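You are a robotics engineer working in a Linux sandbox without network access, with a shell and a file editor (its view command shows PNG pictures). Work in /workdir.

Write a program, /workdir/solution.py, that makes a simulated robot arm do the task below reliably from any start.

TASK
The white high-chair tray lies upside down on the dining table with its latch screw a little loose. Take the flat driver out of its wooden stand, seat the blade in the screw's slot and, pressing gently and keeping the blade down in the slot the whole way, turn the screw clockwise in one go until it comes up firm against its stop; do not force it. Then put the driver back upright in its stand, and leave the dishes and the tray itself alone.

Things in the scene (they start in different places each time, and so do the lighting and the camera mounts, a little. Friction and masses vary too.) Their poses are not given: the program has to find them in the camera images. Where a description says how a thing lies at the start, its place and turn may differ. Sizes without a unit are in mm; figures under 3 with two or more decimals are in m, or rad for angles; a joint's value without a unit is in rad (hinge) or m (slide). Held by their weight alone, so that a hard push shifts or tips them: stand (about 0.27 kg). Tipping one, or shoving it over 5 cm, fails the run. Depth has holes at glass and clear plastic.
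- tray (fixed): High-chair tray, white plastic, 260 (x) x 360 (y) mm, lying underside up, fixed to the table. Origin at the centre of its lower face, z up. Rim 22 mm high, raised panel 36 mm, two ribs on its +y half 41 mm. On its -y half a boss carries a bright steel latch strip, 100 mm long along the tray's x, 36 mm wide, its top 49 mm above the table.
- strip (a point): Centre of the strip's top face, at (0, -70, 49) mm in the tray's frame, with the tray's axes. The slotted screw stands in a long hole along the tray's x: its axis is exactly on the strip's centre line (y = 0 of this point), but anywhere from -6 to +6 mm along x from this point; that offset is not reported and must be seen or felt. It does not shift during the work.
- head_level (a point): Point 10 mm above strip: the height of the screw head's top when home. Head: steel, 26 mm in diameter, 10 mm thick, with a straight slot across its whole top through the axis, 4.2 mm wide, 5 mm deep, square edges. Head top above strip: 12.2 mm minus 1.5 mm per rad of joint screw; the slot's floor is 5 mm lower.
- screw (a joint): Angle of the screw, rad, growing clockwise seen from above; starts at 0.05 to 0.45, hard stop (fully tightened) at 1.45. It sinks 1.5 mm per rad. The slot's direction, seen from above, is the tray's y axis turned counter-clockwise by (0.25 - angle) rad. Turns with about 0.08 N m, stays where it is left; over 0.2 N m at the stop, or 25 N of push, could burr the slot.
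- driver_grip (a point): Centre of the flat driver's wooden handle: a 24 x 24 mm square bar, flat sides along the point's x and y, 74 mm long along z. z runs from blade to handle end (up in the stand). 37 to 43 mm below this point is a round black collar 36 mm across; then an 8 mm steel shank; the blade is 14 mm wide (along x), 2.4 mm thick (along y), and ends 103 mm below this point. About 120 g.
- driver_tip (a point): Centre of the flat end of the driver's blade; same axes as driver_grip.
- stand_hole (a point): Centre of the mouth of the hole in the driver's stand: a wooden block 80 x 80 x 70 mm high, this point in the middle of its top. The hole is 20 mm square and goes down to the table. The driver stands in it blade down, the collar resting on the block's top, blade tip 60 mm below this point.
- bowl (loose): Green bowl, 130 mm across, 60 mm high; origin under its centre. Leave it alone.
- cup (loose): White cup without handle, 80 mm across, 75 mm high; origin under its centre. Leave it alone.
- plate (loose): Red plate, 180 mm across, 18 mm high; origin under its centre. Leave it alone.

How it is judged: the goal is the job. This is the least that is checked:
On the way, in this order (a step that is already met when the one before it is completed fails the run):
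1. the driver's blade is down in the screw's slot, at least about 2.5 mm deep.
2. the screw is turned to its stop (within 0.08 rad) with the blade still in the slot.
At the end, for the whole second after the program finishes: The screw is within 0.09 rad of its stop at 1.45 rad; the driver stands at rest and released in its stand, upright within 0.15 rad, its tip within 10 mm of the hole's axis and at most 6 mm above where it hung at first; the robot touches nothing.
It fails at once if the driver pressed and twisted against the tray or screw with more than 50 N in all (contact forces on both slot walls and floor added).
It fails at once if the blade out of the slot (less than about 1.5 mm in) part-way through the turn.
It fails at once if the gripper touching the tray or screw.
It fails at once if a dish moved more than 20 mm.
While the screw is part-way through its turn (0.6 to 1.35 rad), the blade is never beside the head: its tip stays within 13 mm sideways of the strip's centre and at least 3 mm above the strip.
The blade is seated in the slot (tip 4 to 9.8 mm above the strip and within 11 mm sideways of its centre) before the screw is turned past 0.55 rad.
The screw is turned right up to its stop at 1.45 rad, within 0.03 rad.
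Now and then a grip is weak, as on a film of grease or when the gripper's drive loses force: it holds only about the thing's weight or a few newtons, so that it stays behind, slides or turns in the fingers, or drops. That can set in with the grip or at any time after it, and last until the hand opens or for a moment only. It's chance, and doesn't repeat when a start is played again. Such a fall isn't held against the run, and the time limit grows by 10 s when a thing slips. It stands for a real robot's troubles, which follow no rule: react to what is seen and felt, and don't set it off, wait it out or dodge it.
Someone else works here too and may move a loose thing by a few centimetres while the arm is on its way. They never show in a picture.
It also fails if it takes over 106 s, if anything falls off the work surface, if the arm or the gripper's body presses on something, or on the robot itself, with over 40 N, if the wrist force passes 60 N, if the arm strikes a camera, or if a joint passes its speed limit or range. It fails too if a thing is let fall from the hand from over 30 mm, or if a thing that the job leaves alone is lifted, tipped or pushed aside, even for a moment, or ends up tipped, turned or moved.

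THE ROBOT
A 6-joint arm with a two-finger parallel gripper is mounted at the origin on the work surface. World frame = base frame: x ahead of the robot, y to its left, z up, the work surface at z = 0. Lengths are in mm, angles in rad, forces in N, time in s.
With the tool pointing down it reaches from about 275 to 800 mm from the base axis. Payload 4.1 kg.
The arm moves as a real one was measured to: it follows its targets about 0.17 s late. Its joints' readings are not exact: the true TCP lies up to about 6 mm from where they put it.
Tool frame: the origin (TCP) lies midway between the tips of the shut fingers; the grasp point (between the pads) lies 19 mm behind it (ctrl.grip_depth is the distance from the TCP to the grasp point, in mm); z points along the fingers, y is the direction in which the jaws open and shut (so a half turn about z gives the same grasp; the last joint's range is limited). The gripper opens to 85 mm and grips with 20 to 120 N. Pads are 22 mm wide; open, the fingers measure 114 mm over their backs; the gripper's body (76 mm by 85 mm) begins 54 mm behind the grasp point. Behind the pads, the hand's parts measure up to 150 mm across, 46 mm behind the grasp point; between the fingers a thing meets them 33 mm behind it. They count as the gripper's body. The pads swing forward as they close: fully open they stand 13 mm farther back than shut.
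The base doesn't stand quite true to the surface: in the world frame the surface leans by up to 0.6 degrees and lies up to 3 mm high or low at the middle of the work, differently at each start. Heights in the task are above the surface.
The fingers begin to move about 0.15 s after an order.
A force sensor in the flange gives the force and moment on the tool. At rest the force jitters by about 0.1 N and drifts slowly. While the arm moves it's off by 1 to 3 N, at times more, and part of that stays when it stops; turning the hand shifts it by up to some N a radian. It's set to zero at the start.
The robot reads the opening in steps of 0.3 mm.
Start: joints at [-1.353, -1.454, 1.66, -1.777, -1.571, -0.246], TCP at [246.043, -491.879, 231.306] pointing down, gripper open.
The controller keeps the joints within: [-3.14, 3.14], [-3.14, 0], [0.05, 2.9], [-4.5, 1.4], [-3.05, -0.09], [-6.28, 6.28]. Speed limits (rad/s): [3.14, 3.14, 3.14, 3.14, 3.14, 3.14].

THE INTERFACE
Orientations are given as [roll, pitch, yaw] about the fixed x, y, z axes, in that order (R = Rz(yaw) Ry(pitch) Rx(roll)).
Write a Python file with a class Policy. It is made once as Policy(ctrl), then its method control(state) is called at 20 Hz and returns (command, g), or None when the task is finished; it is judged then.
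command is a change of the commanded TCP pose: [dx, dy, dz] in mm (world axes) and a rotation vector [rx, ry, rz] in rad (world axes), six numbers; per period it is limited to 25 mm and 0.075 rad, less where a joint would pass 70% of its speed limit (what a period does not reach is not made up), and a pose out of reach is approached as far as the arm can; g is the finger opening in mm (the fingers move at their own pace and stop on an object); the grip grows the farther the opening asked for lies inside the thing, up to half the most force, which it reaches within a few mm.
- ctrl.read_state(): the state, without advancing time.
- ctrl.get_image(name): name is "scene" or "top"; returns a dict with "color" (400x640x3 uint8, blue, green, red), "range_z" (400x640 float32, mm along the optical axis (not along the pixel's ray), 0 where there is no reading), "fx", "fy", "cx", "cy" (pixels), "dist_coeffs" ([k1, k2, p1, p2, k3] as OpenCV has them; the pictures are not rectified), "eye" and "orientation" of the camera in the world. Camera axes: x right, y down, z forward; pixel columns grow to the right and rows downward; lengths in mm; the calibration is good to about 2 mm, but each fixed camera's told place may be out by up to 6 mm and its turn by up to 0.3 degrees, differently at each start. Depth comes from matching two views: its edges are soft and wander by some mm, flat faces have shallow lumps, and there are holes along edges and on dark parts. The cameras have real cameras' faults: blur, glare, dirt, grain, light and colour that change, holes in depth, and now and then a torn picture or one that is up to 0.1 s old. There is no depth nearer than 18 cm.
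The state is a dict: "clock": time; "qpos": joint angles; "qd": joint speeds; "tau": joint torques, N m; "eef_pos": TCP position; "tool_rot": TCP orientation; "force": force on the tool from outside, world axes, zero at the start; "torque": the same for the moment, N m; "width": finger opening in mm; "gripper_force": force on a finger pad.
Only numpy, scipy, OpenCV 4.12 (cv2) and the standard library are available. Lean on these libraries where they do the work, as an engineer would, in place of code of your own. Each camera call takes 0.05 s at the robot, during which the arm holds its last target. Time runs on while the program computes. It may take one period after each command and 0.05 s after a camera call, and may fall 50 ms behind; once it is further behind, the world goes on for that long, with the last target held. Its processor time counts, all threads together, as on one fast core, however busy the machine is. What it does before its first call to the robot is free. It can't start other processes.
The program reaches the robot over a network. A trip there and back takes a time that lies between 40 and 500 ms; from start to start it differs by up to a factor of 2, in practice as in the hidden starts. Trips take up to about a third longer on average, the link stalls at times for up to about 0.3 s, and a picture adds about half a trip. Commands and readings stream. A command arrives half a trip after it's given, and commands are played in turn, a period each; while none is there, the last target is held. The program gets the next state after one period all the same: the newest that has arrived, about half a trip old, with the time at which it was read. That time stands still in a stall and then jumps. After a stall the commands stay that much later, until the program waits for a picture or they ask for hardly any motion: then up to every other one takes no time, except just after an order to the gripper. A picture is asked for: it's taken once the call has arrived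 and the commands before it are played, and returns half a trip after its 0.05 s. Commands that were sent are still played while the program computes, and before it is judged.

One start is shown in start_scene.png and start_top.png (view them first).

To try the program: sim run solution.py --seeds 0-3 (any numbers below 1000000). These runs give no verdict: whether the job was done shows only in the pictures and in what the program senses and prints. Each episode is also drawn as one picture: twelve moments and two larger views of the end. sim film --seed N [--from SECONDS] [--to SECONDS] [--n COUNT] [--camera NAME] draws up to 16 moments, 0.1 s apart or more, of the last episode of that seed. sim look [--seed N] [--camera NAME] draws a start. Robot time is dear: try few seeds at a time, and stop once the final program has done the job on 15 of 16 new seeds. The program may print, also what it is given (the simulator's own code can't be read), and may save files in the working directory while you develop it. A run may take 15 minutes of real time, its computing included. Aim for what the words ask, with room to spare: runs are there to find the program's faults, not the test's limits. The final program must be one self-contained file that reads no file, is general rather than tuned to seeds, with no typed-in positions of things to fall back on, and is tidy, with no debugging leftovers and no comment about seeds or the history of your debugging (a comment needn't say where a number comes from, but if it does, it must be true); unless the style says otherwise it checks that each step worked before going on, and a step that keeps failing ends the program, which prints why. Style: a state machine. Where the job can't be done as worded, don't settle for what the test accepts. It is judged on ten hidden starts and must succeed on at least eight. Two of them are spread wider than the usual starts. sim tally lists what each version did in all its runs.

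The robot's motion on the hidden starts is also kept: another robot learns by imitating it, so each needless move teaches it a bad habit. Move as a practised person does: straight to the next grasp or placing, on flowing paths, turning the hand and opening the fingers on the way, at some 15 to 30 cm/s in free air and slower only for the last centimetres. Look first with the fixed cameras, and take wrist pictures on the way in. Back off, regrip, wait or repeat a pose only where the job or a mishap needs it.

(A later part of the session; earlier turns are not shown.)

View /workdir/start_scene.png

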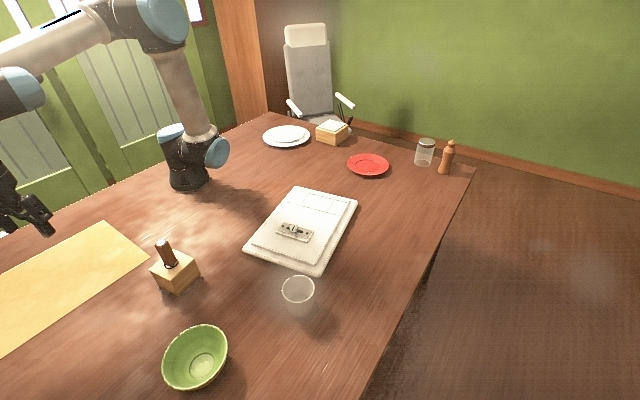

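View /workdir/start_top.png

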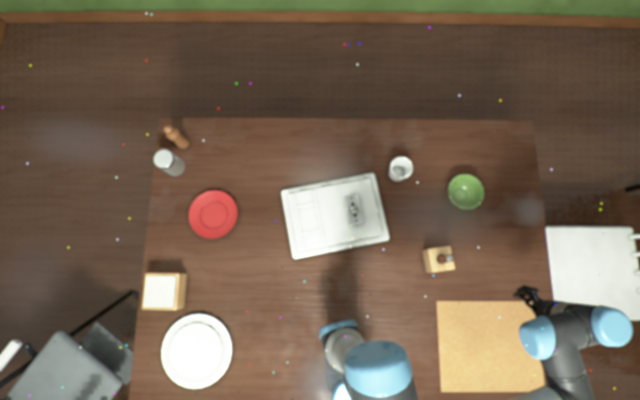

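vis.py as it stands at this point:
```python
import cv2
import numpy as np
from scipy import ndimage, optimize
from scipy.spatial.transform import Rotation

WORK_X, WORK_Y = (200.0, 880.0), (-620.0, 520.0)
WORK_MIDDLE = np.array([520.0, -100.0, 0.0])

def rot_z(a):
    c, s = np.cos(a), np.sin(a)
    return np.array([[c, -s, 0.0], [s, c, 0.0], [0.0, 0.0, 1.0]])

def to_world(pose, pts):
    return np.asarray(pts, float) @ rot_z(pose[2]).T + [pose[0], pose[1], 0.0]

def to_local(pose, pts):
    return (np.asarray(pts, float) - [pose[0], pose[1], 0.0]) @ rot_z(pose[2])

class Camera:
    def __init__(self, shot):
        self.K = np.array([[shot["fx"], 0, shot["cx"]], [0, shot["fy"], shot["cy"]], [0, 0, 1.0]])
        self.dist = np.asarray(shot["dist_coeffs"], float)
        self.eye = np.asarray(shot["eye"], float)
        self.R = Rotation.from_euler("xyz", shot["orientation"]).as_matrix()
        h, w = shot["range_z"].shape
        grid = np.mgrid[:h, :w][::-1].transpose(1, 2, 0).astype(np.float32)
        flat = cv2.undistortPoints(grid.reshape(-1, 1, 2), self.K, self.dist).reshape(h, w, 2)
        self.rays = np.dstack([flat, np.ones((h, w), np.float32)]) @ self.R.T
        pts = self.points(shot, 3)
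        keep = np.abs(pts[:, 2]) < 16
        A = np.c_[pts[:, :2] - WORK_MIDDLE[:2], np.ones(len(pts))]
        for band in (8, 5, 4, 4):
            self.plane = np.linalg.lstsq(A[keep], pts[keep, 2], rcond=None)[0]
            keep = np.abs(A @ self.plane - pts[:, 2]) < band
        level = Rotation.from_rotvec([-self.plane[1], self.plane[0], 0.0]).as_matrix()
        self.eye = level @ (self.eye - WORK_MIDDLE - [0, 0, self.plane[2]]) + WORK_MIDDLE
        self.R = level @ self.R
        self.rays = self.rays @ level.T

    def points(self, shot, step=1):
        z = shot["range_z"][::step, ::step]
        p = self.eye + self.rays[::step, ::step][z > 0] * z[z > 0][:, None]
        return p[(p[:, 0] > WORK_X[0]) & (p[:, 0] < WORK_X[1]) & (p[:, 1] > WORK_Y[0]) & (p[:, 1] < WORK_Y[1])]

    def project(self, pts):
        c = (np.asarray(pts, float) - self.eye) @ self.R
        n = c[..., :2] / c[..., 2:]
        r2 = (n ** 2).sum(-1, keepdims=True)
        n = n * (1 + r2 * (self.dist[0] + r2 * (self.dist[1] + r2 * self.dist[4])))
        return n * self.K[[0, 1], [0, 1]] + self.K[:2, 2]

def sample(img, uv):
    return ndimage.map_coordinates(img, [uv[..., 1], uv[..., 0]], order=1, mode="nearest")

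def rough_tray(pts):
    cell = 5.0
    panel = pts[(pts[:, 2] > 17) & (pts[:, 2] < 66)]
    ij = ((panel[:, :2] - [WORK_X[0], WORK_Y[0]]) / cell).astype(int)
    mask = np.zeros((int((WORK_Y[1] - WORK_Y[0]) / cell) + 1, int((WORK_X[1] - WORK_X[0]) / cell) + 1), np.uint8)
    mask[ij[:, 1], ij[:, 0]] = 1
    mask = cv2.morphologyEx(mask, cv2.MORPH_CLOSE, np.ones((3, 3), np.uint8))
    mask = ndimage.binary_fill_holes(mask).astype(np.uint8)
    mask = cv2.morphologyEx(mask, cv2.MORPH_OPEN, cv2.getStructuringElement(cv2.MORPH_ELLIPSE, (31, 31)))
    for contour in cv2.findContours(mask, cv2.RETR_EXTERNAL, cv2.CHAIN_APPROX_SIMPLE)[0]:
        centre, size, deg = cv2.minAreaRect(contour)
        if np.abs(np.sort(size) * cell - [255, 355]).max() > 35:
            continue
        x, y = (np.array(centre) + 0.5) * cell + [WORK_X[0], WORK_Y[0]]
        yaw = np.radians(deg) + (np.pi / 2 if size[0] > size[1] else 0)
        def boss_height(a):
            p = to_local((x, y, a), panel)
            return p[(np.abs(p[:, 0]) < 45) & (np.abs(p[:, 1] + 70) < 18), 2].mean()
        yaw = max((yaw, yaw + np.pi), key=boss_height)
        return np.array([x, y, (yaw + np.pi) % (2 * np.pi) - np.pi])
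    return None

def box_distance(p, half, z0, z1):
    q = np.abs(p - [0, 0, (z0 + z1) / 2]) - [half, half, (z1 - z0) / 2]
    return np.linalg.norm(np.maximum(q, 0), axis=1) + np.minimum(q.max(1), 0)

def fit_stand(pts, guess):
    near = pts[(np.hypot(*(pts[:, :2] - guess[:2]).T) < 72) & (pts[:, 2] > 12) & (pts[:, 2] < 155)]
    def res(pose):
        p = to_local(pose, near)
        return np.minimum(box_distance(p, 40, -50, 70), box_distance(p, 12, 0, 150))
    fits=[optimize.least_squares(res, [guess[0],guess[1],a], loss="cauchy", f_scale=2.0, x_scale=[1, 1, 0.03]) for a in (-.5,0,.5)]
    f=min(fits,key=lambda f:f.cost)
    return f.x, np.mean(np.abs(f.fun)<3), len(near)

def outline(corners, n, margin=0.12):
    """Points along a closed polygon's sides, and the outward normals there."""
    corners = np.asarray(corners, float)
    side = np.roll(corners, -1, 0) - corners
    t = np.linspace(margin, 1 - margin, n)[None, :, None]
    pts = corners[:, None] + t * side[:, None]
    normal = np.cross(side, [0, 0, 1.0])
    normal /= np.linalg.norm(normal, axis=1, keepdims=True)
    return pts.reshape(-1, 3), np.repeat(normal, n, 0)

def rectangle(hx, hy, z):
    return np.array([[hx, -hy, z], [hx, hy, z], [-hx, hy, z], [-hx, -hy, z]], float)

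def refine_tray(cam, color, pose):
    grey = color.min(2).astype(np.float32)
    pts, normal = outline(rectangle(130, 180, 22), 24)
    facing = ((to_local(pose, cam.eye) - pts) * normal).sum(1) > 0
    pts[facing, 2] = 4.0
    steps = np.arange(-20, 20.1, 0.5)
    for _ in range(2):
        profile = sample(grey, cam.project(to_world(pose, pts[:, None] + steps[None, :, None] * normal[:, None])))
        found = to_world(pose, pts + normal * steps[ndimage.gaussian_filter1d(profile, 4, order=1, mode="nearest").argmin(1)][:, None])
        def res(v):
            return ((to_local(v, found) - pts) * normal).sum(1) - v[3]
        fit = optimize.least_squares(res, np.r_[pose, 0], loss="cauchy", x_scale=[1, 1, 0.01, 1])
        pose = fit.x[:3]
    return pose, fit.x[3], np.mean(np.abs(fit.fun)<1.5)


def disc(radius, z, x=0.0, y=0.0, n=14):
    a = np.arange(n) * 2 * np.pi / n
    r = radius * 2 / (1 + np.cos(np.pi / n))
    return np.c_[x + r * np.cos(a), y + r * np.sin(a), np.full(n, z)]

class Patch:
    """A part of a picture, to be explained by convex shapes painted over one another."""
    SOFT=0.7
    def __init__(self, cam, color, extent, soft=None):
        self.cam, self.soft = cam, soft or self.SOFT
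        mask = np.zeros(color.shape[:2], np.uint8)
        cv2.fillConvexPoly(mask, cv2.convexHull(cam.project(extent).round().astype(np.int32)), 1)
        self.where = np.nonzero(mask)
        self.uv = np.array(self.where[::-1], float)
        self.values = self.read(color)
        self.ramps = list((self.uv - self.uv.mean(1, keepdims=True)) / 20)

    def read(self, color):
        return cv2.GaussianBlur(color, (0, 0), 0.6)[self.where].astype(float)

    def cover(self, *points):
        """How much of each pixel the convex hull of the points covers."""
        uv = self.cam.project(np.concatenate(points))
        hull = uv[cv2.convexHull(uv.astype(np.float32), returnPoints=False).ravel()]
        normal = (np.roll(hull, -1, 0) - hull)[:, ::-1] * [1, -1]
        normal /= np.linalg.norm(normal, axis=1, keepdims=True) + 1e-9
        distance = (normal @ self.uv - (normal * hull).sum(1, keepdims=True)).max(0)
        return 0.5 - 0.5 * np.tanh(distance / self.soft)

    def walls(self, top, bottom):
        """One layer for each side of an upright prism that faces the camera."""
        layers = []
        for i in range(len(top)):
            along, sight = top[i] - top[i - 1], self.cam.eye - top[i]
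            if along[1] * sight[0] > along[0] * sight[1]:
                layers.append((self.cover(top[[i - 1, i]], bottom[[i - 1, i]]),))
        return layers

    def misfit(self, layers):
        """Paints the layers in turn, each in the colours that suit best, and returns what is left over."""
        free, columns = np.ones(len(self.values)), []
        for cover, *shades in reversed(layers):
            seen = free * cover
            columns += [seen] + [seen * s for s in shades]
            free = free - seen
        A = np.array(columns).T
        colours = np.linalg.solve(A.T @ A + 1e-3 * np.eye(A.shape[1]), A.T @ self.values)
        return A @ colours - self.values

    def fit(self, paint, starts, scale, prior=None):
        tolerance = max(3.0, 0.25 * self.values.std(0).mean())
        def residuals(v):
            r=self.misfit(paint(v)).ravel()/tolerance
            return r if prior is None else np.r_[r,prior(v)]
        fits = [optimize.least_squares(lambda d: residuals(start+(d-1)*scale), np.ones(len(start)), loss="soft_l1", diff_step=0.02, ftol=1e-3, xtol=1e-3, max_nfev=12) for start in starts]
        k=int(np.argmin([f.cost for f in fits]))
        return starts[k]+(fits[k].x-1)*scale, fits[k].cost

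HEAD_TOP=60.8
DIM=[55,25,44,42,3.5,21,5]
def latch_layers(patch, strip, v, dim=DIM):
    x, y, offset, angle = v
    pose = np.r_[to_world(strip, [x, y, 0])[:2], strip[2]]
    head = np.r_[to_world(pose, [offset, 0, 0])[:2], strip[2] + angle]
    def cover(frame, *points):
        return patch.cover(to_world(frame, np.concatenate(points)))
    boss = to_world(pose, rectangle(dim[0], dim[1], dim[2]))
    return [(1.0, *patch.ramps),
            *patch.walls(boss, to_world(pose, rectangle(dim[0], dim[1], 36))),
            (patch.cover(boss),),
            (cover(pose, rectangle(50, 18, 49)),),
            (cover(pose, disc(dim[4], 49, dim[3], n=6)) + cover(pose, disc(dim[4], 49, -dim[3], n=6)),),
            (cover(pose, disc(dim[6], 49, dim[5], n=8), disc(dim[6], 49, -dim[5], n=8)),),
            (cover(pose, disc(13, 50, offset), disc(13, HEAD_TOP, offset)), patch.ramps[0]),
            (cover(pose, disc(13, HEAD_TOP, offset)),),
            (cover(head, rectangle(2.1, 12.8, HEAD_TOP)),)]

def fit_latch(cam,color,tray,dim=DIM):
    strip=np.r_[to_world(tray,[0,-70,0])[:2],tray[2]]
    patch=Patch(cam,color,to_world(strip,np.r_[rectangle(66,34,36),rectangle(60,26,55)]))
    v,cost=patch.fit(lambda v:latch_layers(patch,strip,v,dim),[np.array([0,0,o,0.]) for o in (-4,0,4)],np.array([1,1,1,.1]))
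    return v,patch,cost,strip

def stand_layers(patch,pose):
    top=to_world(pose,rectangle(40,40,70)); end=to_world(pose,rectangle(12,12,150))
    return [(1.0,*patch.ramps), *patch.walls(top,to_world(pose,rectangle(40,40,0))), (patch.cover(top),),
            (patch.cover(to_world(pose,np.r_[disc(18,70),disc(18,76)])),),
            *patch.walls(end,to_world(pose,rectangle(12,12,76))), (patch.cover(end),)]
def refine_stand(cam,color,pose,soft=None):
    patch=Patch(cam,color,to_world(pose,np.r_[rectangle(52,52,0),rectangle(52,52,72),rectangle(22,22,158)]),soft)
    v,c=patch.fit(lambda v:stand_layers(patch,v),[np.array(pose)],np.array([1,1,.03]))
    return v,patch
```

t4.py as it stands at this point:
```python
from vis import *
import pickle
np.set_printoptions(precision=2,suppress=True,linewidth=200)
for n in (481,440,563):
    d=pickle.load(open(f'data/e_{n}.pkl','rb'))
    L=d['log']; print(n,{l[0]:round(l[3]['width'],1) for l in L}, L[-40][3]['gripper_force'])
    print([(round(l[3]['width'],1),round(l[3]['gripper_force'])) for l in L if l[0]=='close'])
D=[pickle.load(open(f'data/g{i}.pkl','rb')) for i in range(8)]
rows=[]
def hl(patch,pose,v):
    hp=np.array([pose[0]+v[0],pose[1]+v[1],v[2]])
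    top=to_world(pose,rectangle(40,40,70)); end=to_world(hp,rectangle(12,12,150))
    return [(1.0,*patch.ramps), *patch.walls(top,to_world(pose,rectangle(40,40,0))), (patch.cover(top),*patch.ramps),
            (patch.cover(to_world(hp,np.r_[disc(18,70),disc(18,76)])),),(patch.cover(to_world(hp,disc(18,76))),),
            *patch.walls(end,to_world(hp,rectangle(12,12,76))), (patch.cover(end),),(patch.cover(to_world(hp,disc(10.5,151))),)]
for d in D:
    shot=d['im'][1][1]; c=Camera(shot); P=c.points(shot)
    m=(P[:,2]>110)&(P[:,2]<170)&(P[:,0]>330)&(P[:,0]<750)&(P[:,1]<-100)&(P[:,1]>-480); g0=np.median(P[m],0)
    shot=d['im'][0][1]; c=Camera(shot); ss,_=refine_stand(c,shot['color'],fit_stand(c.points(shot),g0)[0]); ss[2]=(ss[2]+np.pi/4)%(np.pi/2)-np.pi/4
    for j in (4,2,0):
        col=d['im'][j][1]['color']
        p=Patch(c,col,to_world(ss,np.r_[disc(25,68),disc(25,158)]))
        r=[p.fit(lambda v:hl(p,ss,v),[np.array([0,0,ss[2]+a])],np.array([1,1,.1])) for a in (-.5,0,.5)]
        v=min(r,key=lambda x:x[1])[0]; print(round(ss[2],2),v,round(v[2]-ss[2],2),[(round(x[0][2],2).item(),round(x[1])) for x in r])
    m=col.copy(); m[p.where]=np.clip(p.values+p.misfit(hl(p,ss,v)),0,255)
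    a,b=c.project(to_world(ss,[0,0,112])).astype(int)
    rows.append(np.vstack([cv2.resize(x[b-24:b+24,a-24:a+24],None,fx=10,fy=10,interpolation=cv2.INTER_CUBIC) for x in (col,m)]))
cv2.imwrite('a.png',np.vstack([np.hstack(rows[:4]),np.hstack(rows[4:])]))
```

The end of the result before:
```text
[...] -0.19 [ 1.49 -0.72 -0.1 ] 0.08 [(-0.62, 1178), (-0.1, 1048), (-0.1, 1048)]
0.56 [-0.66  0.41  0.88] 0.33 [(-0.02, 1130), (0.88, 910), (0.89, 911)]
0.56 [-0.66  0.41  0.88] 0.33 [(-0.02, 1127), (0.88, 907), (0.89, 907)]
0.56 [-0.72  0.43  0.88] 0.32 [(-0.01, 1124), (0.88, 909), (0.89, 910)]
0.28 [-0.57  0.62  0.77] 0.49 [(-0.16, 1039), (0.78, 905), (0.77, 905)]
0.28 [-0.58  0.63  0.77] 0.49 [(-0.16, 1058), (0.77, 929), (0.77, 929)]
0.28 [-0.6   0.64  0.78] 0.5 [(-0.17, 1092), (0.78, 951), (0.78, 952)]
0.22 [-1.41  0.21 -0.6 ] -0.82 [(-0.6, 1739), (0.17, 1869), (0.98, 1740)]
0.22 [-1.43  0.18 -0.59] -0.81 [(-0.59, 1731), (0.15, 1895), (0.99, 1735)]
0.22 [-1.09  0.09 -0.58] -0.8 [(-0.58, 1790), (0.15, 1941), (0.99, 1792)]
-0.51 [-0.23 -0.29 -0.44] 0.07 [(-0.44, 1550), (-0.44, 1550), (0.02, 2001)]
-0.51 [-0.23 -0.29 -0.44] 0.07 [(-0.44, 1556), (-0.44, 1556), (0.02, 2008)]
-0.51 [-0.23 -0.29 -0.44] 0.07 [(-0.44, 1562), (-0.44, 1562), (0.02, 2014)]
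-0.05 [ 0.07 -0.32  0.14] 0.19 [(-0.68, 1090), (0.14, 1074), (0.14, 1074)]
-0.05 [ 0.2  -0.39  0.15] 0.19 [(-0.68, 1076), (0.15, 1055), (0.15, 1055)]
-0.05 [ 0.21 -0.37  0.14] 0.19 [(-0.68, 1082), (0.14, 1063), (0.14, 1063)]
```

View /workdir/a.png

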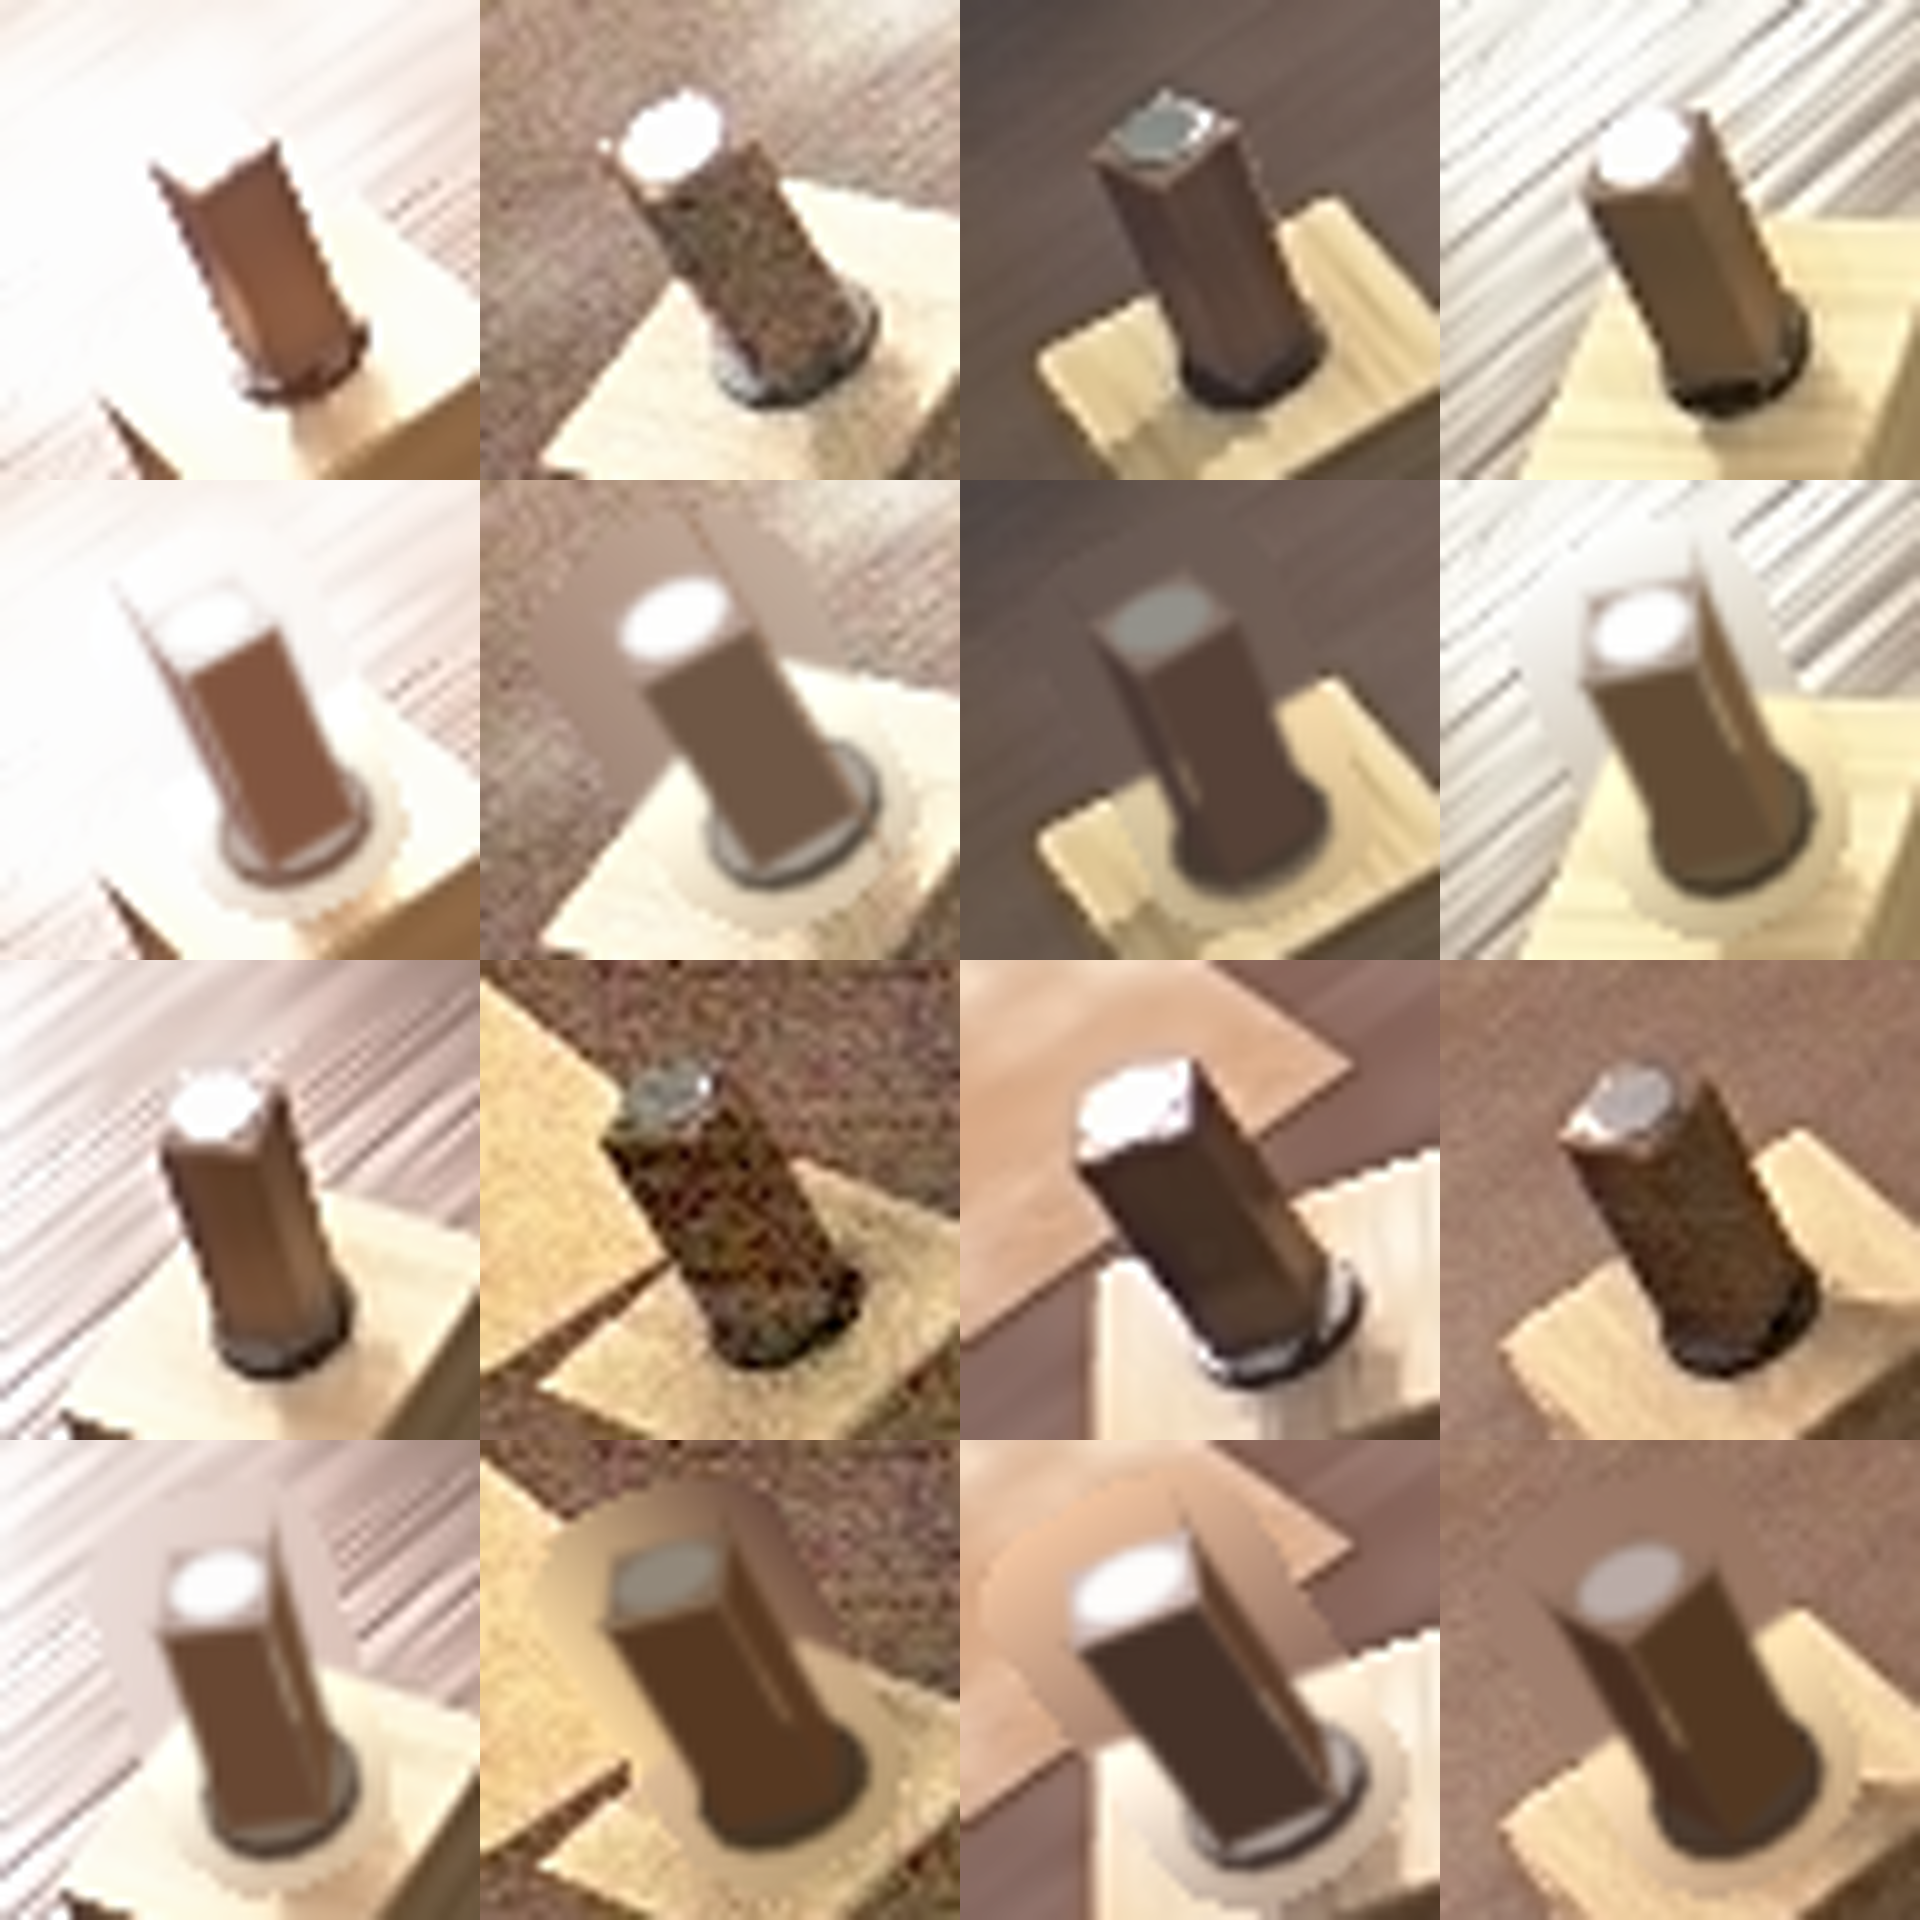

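```bash
cd /workdir; python3 - <<'E'
s=open('vis.py').read()
s=s.replace('''        normal /= np.linalg.norm(normal, axis=1, keepdims=True) + 1e-9
        distance = (normal @ self.uv - (normal * hull).sum(1, keepdims=True)).max(0)
''','''        normal = np.r_[normal / (np.linalg.norm(normal, axis=1, keepdims=True) + 1e-9), COMPASS]
        distance = (normal @ self.uv - (normal @ hull.T).max(1, keepdims=True)).max(0)
''')
s=s.replace("class Patch:","COMPASS=disc(1,0,n=8)[:,:2]; COMPASS/=np.linalg.norm(COMPASS[0])\nclass Patch:")
open('vis.py','w').write(s)
E
cat > t5.py <<'E'
from vis import *
import pickle,time
np.set_printoptions(precision=2,suppress=True,linewidth=200)
def dl(patch,bg,v,yaw,cross,BL=20):
    def W(*p): return to_world([v[0],v[1],yaw],np.concatenate(p))+[0,0,v[2]]
    hx,hy=(1.2,7) if cross else (7,1.2)
    L=[(1.0,*patch.ramps,*bg.T/100),(patch.cover(W(rectangle(hx,hy,0),rectangle(hx,hy,BL))),),(patch.cover(W(disc(4,BL,n=8),disc(4,60,n=8))),),
       (patch.cover(W(disc(18,60),disc(18,66))),),(patch.cover(W(disc(18,66))),),*patch.walls(W(rectangle(12,12,140)),W(rectangle(12,12,66)))]
    f=[patch.cover(W(rectangle(11,4,98)+[0,16*s,0],rectangle(11,7,135)+[0,19*s,0])) for s in (-1,1)]
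    near=int(to_local([v[0],v[1],yaw],patch.cam.eye)[1]>0)
    return L[:3]+[(f[1-near],)]+L[3:]+[(f[near],)]
rows=[]
for n in (481,440,563):
    d=pickle.load(open(f'data/e_{n}.pkl','rb')); I=d['info']; pl=(I['plane'][0]+I['plane'][1])/2
    cs=Camera(d['pics'][1][2]); r=[];r2=[]
    for tag,c,im,p,st in d['pics'][5:-1]:
        if c!='scene': continue
        z=10+p[2]-107-pl[:2]@(p[:2]-I['stand'][:2]); yaw=p[3]+(-.24 if n==481 else 0)
        g=p[:2]+(I['ss']-I['stand'])[:2] if tag in('lift','back') else p[:2]+I['head']-I['h']
        patch=Patch(cs,im['color'],np.r_[disc(20,-4),disc(30,50),disc(28,85)]+[*g,z]); bg=patch.read(d['pics'][1][2]['color'])
        t=time.time(); out=[patch.fit(lambda v:dl(patch,bg,[*v,z],yaw,cr),[g],np.ones(2)) for cr in (0,1)]
        v=out[0][0]; az=np.arctan2(*(cs.eye[:2]-g)[::-1])
        print(n,tag,round(z,1),round(p[3],2),v-p[:2],out[1][0]-v,'cost',round(out[0][1]),round(out[1][1]-out[0][1],1),'view',round(np.sin(az-yaw),2),[round(float(np.sum(np.sqrt(1+(patch.misfit(dl(patch,bg,[*v,z],yaw,0,b))/15)**2)-1))) for b in (8,12,16,20,25)],round(time.time()-t,2))
        col=im['color']; m=col.copy(); m[patch.where]=np.clip(patch.values+patch.misfit(dl(patch,bg,[*v,z],yaw,0)),0,255)
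        a,b=cs.project([*g,z+45]).astype(int)
        r.append(np.vstack([cv2.resize(x[b-20:b+20,a-20:a+20],None,fx=8,fy=8,interpolation=cv2.INTER_CUBIC) for x in (col,m)]))
    rows.append(np.hstack(r))
cv2.imwrite('a.png',np.vstack(rows))
E
OMP_NUM_THREADS=1 python3 t5.py
```

View /workdir/a.png

```text
481 lift 103.0 0.36 [ 0.22 -0.86] [0.34 0.12] cost 2755 -49.4 view -0.32 [2939, 2891, 2833, 2796, 2799] 0.06
481 carry 75.4 -1.86 [-4.24  0.44] [0.07 0.04] cost 559 -11.2 view 0.95 [742, 740, 753, 772, 795] 0.02
481 airturn 75.4 -3.26 [-5.3  1.1] [ 0.   -0.09] cost 438 37.3 view 0.48 [598, 602, 607, 612, 615] 0.03
481 airback 75.4 -0.29 [-3.68  0.48] [-0.05  0.02] cost 375 45.2 view -0.32 [539, 542, 544, 544, 544] 0.02
481 hold 58.6 -0.29 [-4.76  1.78] [-0.02 -0.06] cost 551 48.4 view -0.32 [743, 744, 745, 744, 750] 0.03
481 back 85.0 0.36 [-4.92 -2.07] [0.53 0.15] cost 3299 -190.0 view -0.32 [3588, 3587, 3571, 3567, 3567] 0.02
440 lift 103.0 -0.19 [19.71 -8.16] [-19.98   7.94] cost 2606 320.4 view -0.18 [1763, 1673, 1605, 1569, 1626] 0.06
440 carry 78.1 -1.3 [ 1.5  -4.54] [ 0.19 -0.13] cost 442 7.5 view 0.2 [409, 393, 396, 405, 407] 0.03
440 airturn 78.1 -2.7 [-0.19 -9.34] [0.   0.08] cost 357 40.5 view 1.0 [280, 293, 304, 317, 332] 0.04
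440 airback 78.1 0.27 [  9.94 -11.22] [ 0.19 -0.37] cost 463 13.1 view -0.98 [392, 368, 387, 415, 447] 0.06
440 hold 58.8 0.27 [ 7.57 -5.99] [-0.21  0.68] cost 390 7.8 view -0.98 [365, 352, 346, 356, 391] 0.05
440 back 85.0 -0.19 [-0.49 -5.05] [ 4.8  -6.05] cost 2694 -281.1 view -0.18 [2306, 2234, 2160, 2086, 2100] 0.06
563 lift 103.0 0.56 [-5.9   5.29] [-0.11  0.04] cost 1470 50.6 view -0.79 [2077, 2087, 2105, 2120, 2126] 0.03
563 carry 74.8 -1.81 [-4.98 10.84] [-0.1   0.16] cost 356 6.6 view 0.82 [423, 433, 444, 454, 467] 0.07
563 airturn 74.8 -3.21 [-2.36  7.87] [-0.05  0.02] cost 314 4.6 view 0.7 [395, 390, 390, 394, 397] 0.06
563 airback 74.8 -0.24 [-4.2  4.2] [ 0.04 -0.19] cost 295 13.7 view -0.57 [368, 369, 370, 374, 382] 0.03
563 hold 58.0 -0.24 [-5.38  5.13] [-0.85  0.82] cost 399 16.7 view -0.57 [458, 452, 453, 464, 477] 0.05
563 back 85.0 0.56 [-5.83  5.52] [ 0.08 -0.05] cost 1962 -53.4 view -0.79 [2720, 2744, 2776, 2797, 2821] 0.04
```

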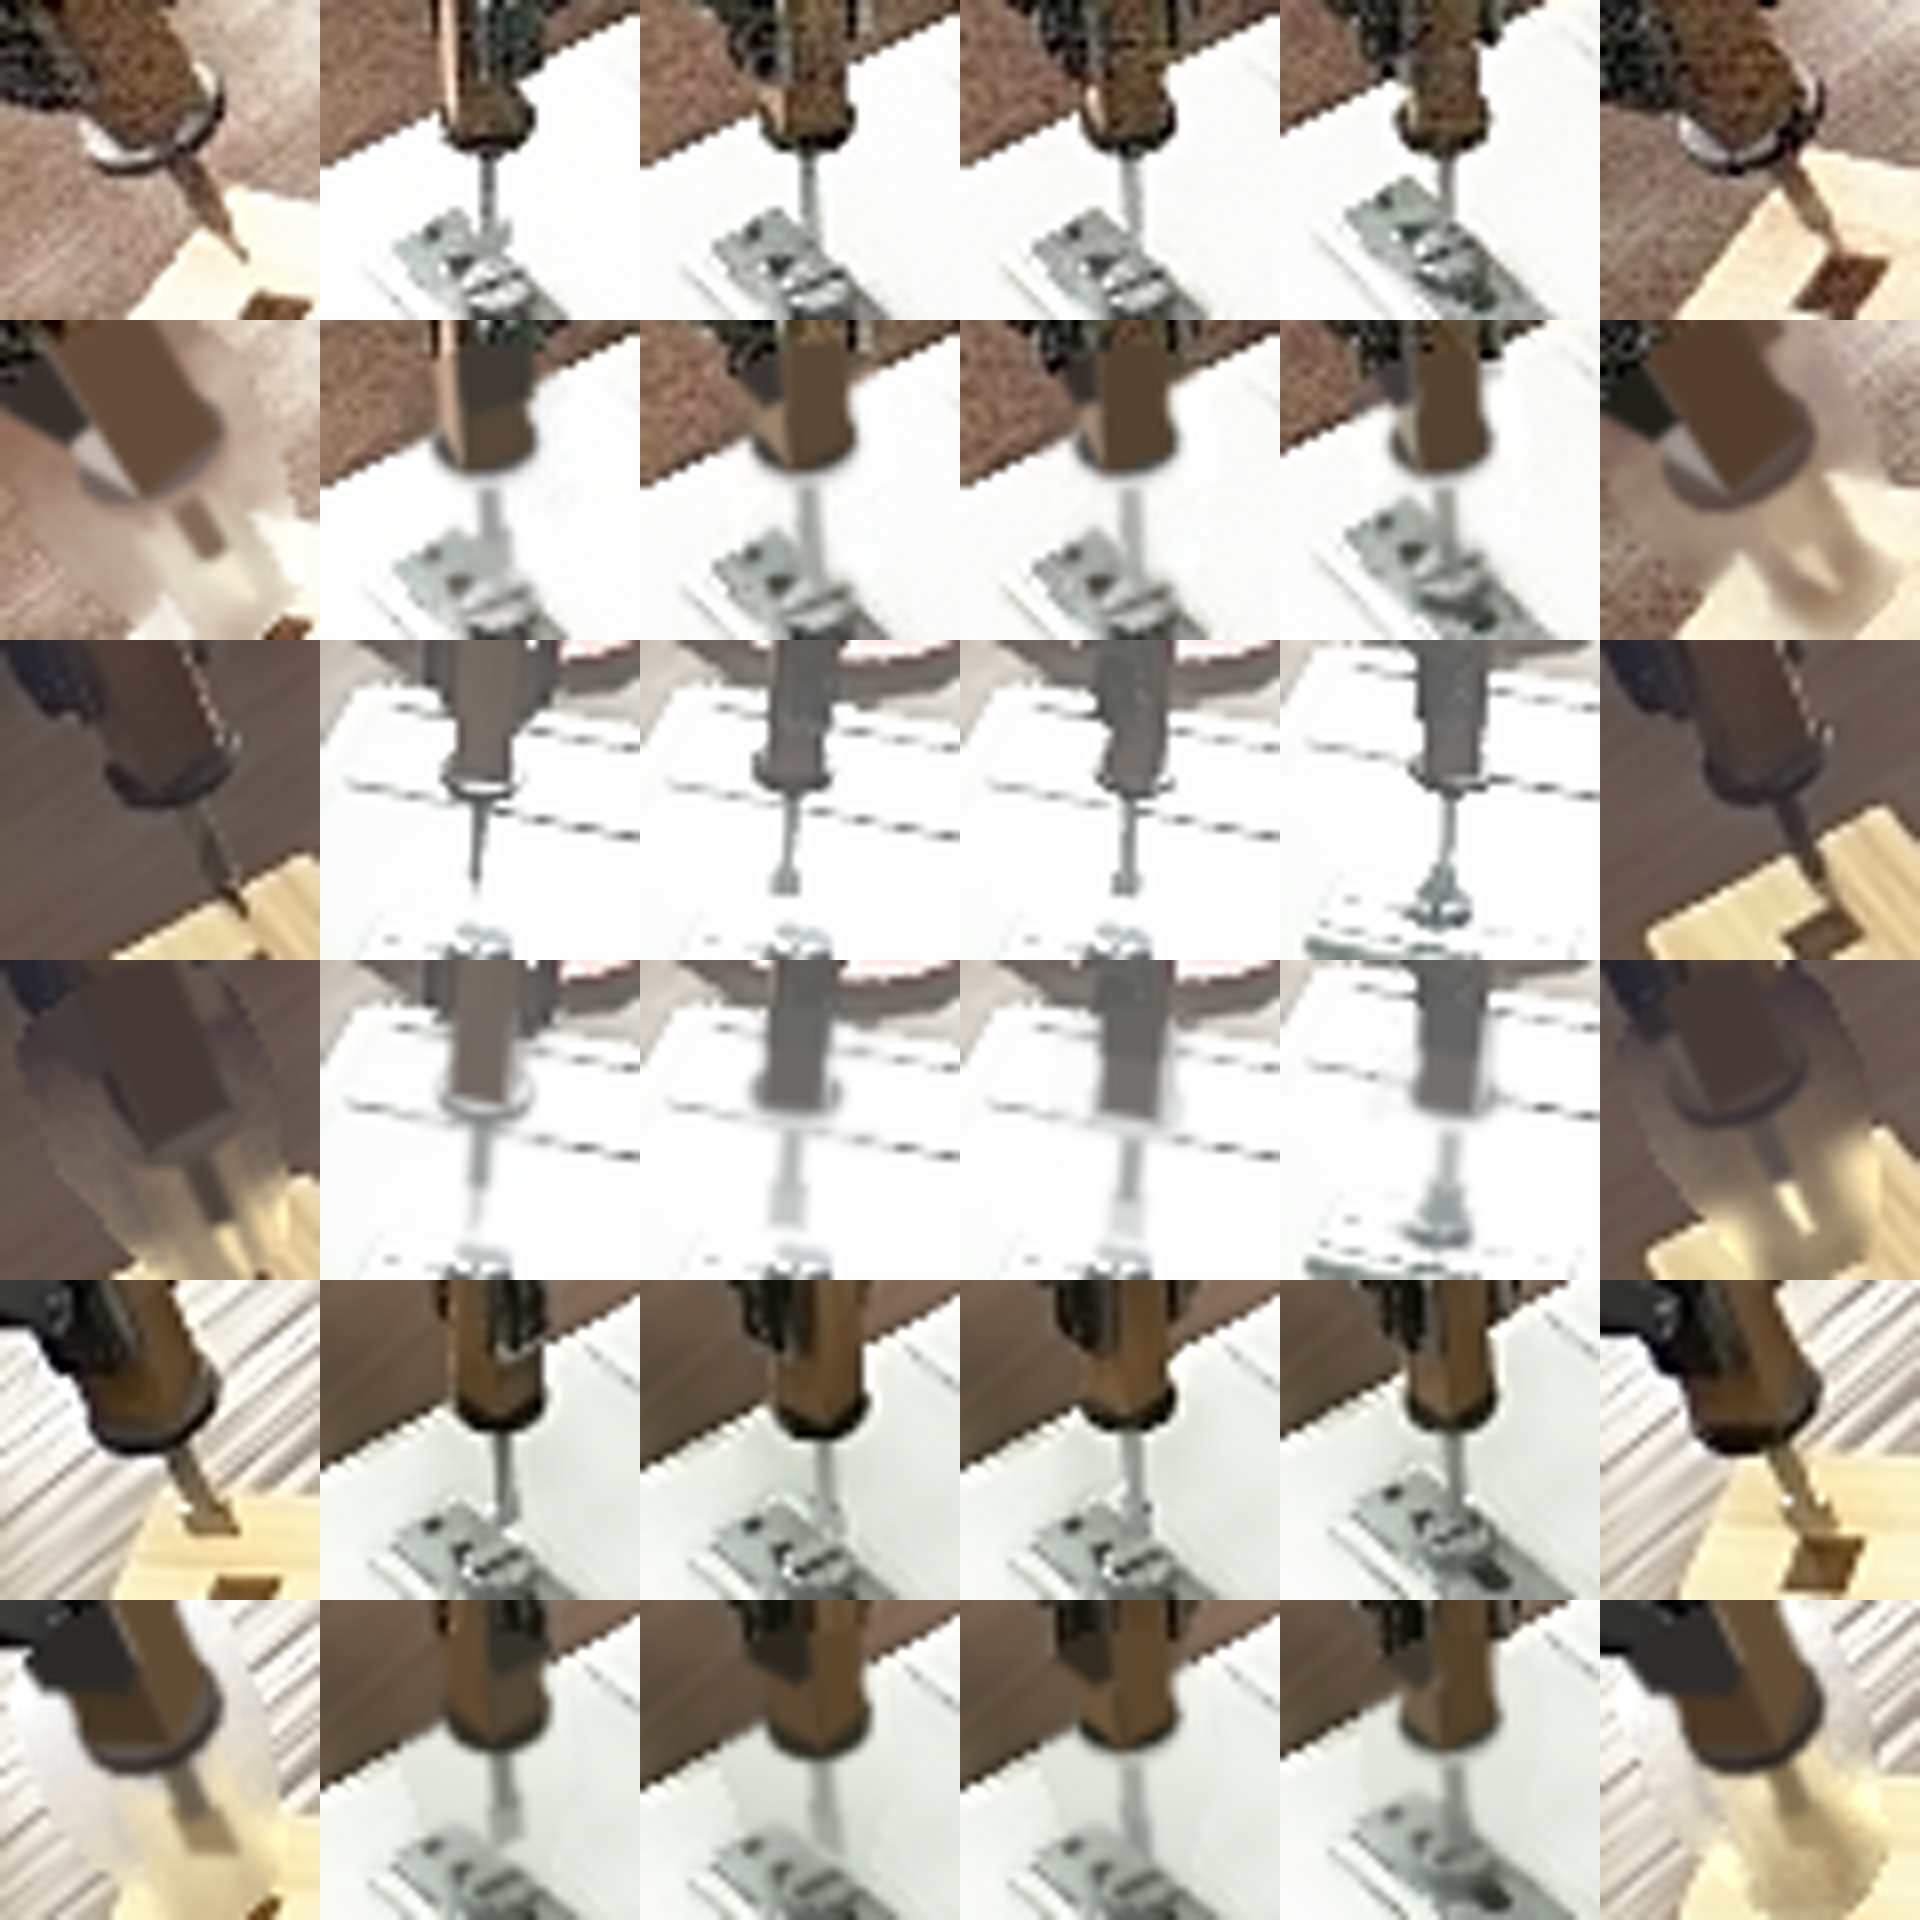

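```bash
cd /workdir; python3 - <<'E'
s=open('vis.py').read()
s=s.replace("        return A @ colours - self.values","        colours[:-len(layers[0])]=np.clip(colours[:-len(layers[0])],self.LO,self.HI)\n        return np.minimum(A @ colours,255) - self.values")
s=s.replace("    SOFT=0.7\n","    SOFT=0.7;LO=-999;HI=999;ER=0\n").replace("distance / self.soft","(distance+self.ER) / self.soft")
open('vis.py','w').write(s)
E
cat > t6.py <<'E'
from vis import *
import pickle,time
np.set_printoptions(precision=1,suppress=True,linewidth=200)
def dl(patch,bg,v,yaw,cross,mode,BL=13):
    def W(*p): return to_world([v[0],v[1],yaw],np.concatenate(p))+[0,0,v[2]]
    hx,hy=(1.2,7) if cross else (7,1.2)
    L=[(1.0,*patch.ramps,*bg.T/100),(patch.cover(W(rectangle(hx,hy,0),rectangle(hx,hy,BL))),),(patch.cover(W(disc(4,BL,n=8),disc(4,60,n=8))),)]
    C=[(patch.cover(W(disc(18,60),disc(18,66))),)]
    if mode&1: C+=[(patch.cover(W(disc(18,66))),)]
    C+=patch.walls(W(rectangle(12,12,140)),W(rectangle(12,12,66))) if mode&2 else [(patch.cover(W(rectangle(12,12,140),rectangle(12,12,66))),)]
    f=[patch.cover(W(rectangle(11,4,98)+[0,16*s,0],rectangle(11,7,135)+[0,19*s,0])) for s in (-1,1)]
    near=int(to_local([v[0],v[1],yaw],patch.cam.eye)[1]>0)
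    return L+[(f[1-near],)]+C+[(f[near],)]
DD=[(n,pickle.load(open(f'data/e_{n}.pkl','rb'))) for n in (481,440,563)]
CS={n:Camera(d['pics'][1][2]) for n,d in DD}
for mode,lo,hi,er,soft,top in [(3,-999,999,0,.7,85),(3,0,255,0,.7,85),(0,0,255,0,.7,85),(2,0,255,0,.7,85),(0,0,255,.3,.7,85),(3,0,255,.3,.7,85),(0,0,255,.3,.9,85),(0,0,255,.5,.9,85),(0,0,255,.3,.7,70)]:
  Patch.LO,Patch.HI,Patch.ER,Patch.SOFT=lo,hi,er,soft; print(mode,lo,hi,er,soft,top)
  for n,d in DD:
    I=d['info']; pl=(I['plane'][0]+I['plane'][1])/2; cs=CS[n]; A=[];b=[];dc=[]
    for tag,c,im,p,st in d['pics'][6:-2]:
        if c!='scene': continue
        z=10+st['eef_pos'][2]-107-pl[:2]@(p[:2]-I['stand'][:2]); yaw=p[3]+(-.24 if n==481 else 0)
        g=p[:2]+I['head']-I['h']
        patch=Patch(cs,im['color'],np.r_[disc(20,-4),disc(30,50),disc(28,top)]+[*g,z]); bg=patch.read(d['pics'][1][2]['color'])
        out=[patch.fit(lambda v:dl(patch,bg,[*v,z],yaw,cr,mode),[g],np.ones(2)) for cr in (0,1)]
        v=out[0][0]; A+=[[1,0,np.cos(p[3])],[0,1,np.sin(p[3])]]; b+=list(v-st['eef_pos'][:2]); dc.append(out[1][1]-out[0][1])
    x=np.linalg.lstsq(A,b,rcond=None)[0]; print('   ',n,x,np.array(A)@x-b,np.array(dc))
E
OMP_NUM_THREADS=1 python3 t6.py
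```

```text
3 -999 999 0 0.7 85
    481 [-4.6  1.1  0.5] [-0.4  0.   0.2 -0.1 -0.5  0.4  0.6 -0.3] [14.  27.8 32.9 26.2]
    440 [ 3.8 -7.2  2.4] [ 3.  -5.1  1.9  0.8 -3.6  4.2 -1.3  0.1] [ 2.  22.7  1.6 14.4]
    563 [-4.1  6.6 -1.6] [ 1.3 -2.7 -0.  -1.6 -1.4  2.6  0.2  1.7] [23.9 53.6  0.1 19.6]
3 0 255 0 0.7 85
    481 [-4.6  1.1  0.5] [-0.4  0.   0.2 -0.1 -0.5  0.4  0.6 -0.3] [14.  27.8 32.9 26.2]
    440 [ 3.8 -7.2  2.4] [ 3.  -5.1  2.   0.8 -3.6  4.2 -1.4  0.1] [ 2.  22.9  1.6 14.6]
    563 [-4.1  6.6 -1.6] [ 1.3 -2.7 -0.  -1.6 -1.4  2.6  0.2  1.7] [23.7 53.6  0.1 19.6]
0 0 255 0 0.7 85
    481 [-7.8  5.   0.4] [-0.4  0.2  0.2  0.  -0.1  0.   0.3 -0.2] [-7.  25.7 25.4 28.6]
    440 [ 1.5 -5.1  3.1] [ 1.1 -2.5  2.1 -2.3 -3.7  6.1  0.5 -1.3] [ 1.5 66.9  3.2  1.9]
    563 [-1.3  3.9  0.6] [ 3.2 -7.5  0.2 -4.  -2.1  5.9 -1.4  5.6] [240.3   9.8   4.7  -3.4]
2 0 255 0 0.7 85
    481 [-7.9  4.9  0.3] [-0.2  0.1  0.1  0.1 -0.3 -0.   0.4 -0.2] [-7.4 25.4 25.3 27.6]
    440 [ 2.1 -4.3  3.6] [ 0.9 -2.2  2.1 -2.7 -4.1  7.2  1.1 -2.3] [ 1.2 62.4  1.8  6.1]
    563 [-1.3  3.8  0.7] [ 3.3 -7.6  0.2 -4.1 -2.1  5.9 -1.3  5.7] [294.8   9.9  77.   -3.6]
0 0 255 0.3 0.7 85
    481 [-6.8  4.3  0.3] [-0.3  0.2  0.1  0.1 -0.1 -0.   0.2 -0.3] [10.5 21.5 18.6 14.4]
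    440 [ 0.4 -3.2  4. ] [-0.7  0.5  0.2 -0.7 -0.   0.2  0.5  0.1] [ 0.9 93.8 49.6 38.9]
    563 [-4.  7. -3.] [ 0.3  0.1 -0.2 -0.2 -0.3  0.2  0.3 -0.1] [20.3  5.9  3.7 21.8]
3 0 255 0.3 0.7 85
    481 [-4.7  1.4 -0.2] [-0.4  1.2 -0.   0.7 -1.8  1.1  2.2 -3. ] [26.5 23.4 26.8 14. ]
    440 [ 0.8 -3.   3.6] [-0.3 -0.2 -0.8  3.   0.7 -1.5  0.5 -1.2] [ 1.7 26.1 -6.4 44.2]
    563 [-3.5  6.3 -2.3] [ 0.9 -1.3 -0.2 -1.  -2.2  3.1  1.6 -0.8] [93.1  5.8 -4.  27.1]
0 0 255 0.3 0.9 85
    481 [-6.9  4.4  0.4] [-0.3  0.1  0.2  0.1 -0.1  0.1  0.2 -0.3] [ 0.7 21.2 19.1 19.2]
    440 [ 0.6 -3.5  4. ] [-0.5  0.3  0.3 -0.9 -0.1  0.2  0.3  0.4] [  0.3  80.8 -10.   17.8]
    563 [-4.2  7.1 -3. ] [ 0.3  0.1 -0.2 -0.3 -0.3  0.2  0.3 -0.1] [18.1  7.3  5.9 23.8]
0 0 255 0.5 0.9 85
    481 [-6.2  4.   0.3] [-0.4  0.1  0.2  0.1 -0.1 -0.   0.2 -0.2] [ 9.7 20.7 16.  11. ]
    440 [ 0.7 -3.9  4.2] [-0.8  0.7  0.2 -1.   0.1  0.   0.4  0.3] [ 0.2 91.4 21.6 29.1]
    563 [-3.5  6.5 -3. ] [ 0.3  0.1 -0.3 -0.3 -0.3  0.2  0.3 -0.1] [20.7  5.8  1.2 21.3]
0 0 255 0.3 0.7 70
    481 [-6.8  4.4  0.4] [-0.2  0.1  0.1  0.1 -0.1 -0.1  0.1 -0.1] [10.6 23.7 20.3 16.7]
    440 [ 0.4 -3.   4.2] [-0.6  0.5  0.1 -0.5  0.1  0.1  0.4 -0.1] [  1.1 103.6  61.1  45.6]
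    563 [-4.  7. -3.] [ 0.2  0.2 -0.2 -0.2 -0.2  0.1  0.2 -0.1] [22.2  6.4  4.6 23.7]
```

```bash
cd /workdir; python3 - <<'E'
import pickle,numpy as np
np.set_printoptions(precision=3,suppress=True,linewidth=200)
for n in (481,440,563):
    L=pickle.load(open(f'data/e_{n}.pkl','rb'))['log']
    tag=np.array([l[0] for l in L]); G=lambda k:np.array([l[3][k] for l in L]); p=np.array([l[1] for l in L]); F=G('force');T=G('torque');e=G('eef_pos');yaw=np.unwrap(G('tool_rot')[:,2]);t=G('clock')
    m=np.isin(tag,['airturn','airback'])
    print(n,'T~F',np.linalg.lstsq(np.c_[F[m],np.ones(m.sum())],T[m],rcond=None)[0].T)
    A=np.c_[np.cos(yaw),np.sin(yaw),np.ones(len(yaw))][m]; Y=np.c_[F,T][m]; c=np.linalg.lstsq(A,Y,rcond=None)[0]; print(c,'res',(A@c-Y).std(0))
    for g in ('down','lift','carry','airturn','airback','hold','adj'):
        i=np.nonzero(tag==g)[0][-1]; print('  ',g,e[i]-p[i,:3],F[i],T[i])
    i=np.nonzero(tag=='touch')[0]; print(' lag',np.mean(e[i[30:-10],2]-p[i[30:-10],2])/3, 'Fz sd',F[i[:-10],2].std(), np.ptp(F[i[:-10],2]), 'dt max',np.diff(t[i]).max())
    m=np.isin(tag,['hold','adj','slide','up']); m[i[-30:]]=True
    print(' lever',np.linalg.lstsq(np.c_[F[m],np.ones(m.sum())],T[m],rcond=None)[0].T[:2])
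E
```

```text
481 T~F [[-0.     0.034 -0.003  0.007]
 [-0.034  0.     0.001 -0.008]
 [-0.005 -0.007  0.004  0.012]]
[[-6.344  5.039  0.126  0.173  0.222 -0.001]
 [-4.993 -6.71  -0.348 -0.23   0.171  0.079]
 [-1.989 -7.928 -1.877 -0.258  0.057  0.077]] res [0.5   0.535 0.498 0.016 0.016 0.008]
   down [-0.043  0.044  1.539] [-9.609 -5.878 -0.644] [-0.186  0.318  0.091]
   lift [-0.047  0.055 -0.213] [-9.645 -5.353 -2.092] [-0.202  0.315  0.118]
   carry [-0.088  0.016 -0.158] [ 4.471 -2.484 -1.57 ] [-0.076 -0.159  0.006]
   airturn [-0.082  0.018 -0.167] [  3.122 -14.21   -2.831] [-0.477 -0.115  0.09 ]
   airback [-0.087  0.016 -0.166] [-6.125 -0.827 -1.708] [-0.022  0.206  0.06 ]
   hold [ 0.411 -0.058  0.996] [-8.576 -0.147 11.35 ] [0.217 0.755 0.036]
   adj [ 0.263 -0.028  0.551] [-7.516 -0.536  7.504] [0.165 0.572 0.046]
 lag 0.5409313081399606 Fz sd 0.420199341288231 2.157678826340666 dt max 0.3832999999999984
 lever [[-0.022  0.312 -0.016  0.279]
 [-0.299 -0.015  0.008 -1.785]]
440 T~F [[-0.     0.005 -0.005  0.009]
 [-0.005 -0.    -0.003 -0.013]
 [ 0.009  0.014  0.004  0.005]]
[[ 5.408  0.815 -0.096  0.003 -0.029  0.059]
 [-1.197  5.075  0.348  0.023  0.003  0.064]
 [-3.226  4.329 -0.516  0.032  0.004  0.036]] res [0.411 0.468 0.42  0.008 0.011 0.01 ]
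   down [-0.044  0.035  1.716] [ 2.146  4.337 -0.419] [ 0.013 -0.036  0.078]
   lift [-0.037  0.036 -0.139] [ 2.406  4.613 -1.019] [ 0.026 -0.022  0.085]
   carry [-0.059 -0.006 -0.124] [-0.48  -1.036 -1.494] [ 0.023  0.007 -0.004]
   airturn [-0.056 -0.002 -0.131] [-7.983  1.28  -0.463] [ 0.023  0.036 -0.033]
   airback [-0.057 -0.006 -0.128] [ 1.558  6.01  -0.4  ] [ 0.036 -0.028  0.108]
   hold [0.332 0.035 1.024] [0.717 6.491 9.662] [-0.065  0.568  0.11 ]
   adj [0.264 0.021 0.751] [0.852 6.814 7.578] [-0.061  0.443  0.112]
 lag 0.34766328657897033 Fz sd 0.3435083666814569 1.5331163734823265 dt max 0.35829999999999984
 lever [[ 0.053  0.303 -0.001 -2.13 ]
 [-0.378 -0.04  -0.006  0.954]]
563 T~F [[-0.003 -0.006  0.008  0.015]
 [ 0.007 -0.001  0.003 -0.011]
 [-0.012 -0.003 -0.002  0.005]]
[[ 1.599  1.061  0.097 -0.013  0.01  -0.025]
 [-0.826  1.646  0.197 -0.009 -0.009  0.005]
 [-1.546  0.515 -0.882  0.008 -0.026  0.023]] res [0.435 0.55  0.474 0.009 0.009 0.009]
   down [-0.031  0.018  2.899] [-0.445  1.779 -0.821] [-0.021  0.009 -0.   ]
   lift [-0.043  0.038 -0.221] [-0.338  2.013 -1.899] [-0.007 -0.017  0.003]
   carry [-0.079  0.013 -0.133] [-1.248 -1.481 -1.166] [ 0.01  -0.034  0.023]
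   airturn [-0.075  0.016 -0.147] [-3.236  0.375 -0.513] [ 0.024 -0.039  0.043]
   airback [-0.072  0.012 -0.145] [ 0.154  1.634 -0.737] [-0.017 -0.015 -0.019]
   hold [ 0.348 -0.111  1.01 ] [-1.575  1.078 12.737] [0.022 0.897 0.011]
   adj [ 0.213 -0.074  0.558] [-0.887  0.869  7.99 ] [0.001 0.614 0.006]
 lag 0.44573629351006655 Fz sd 0.44249446731043607 1.9021207680279126 dt max 0.40830000000000055
 lever [[-0.024  0.236 -0.005 -0.206]
 [-0.257  0.     0.039 -0.063]]
```

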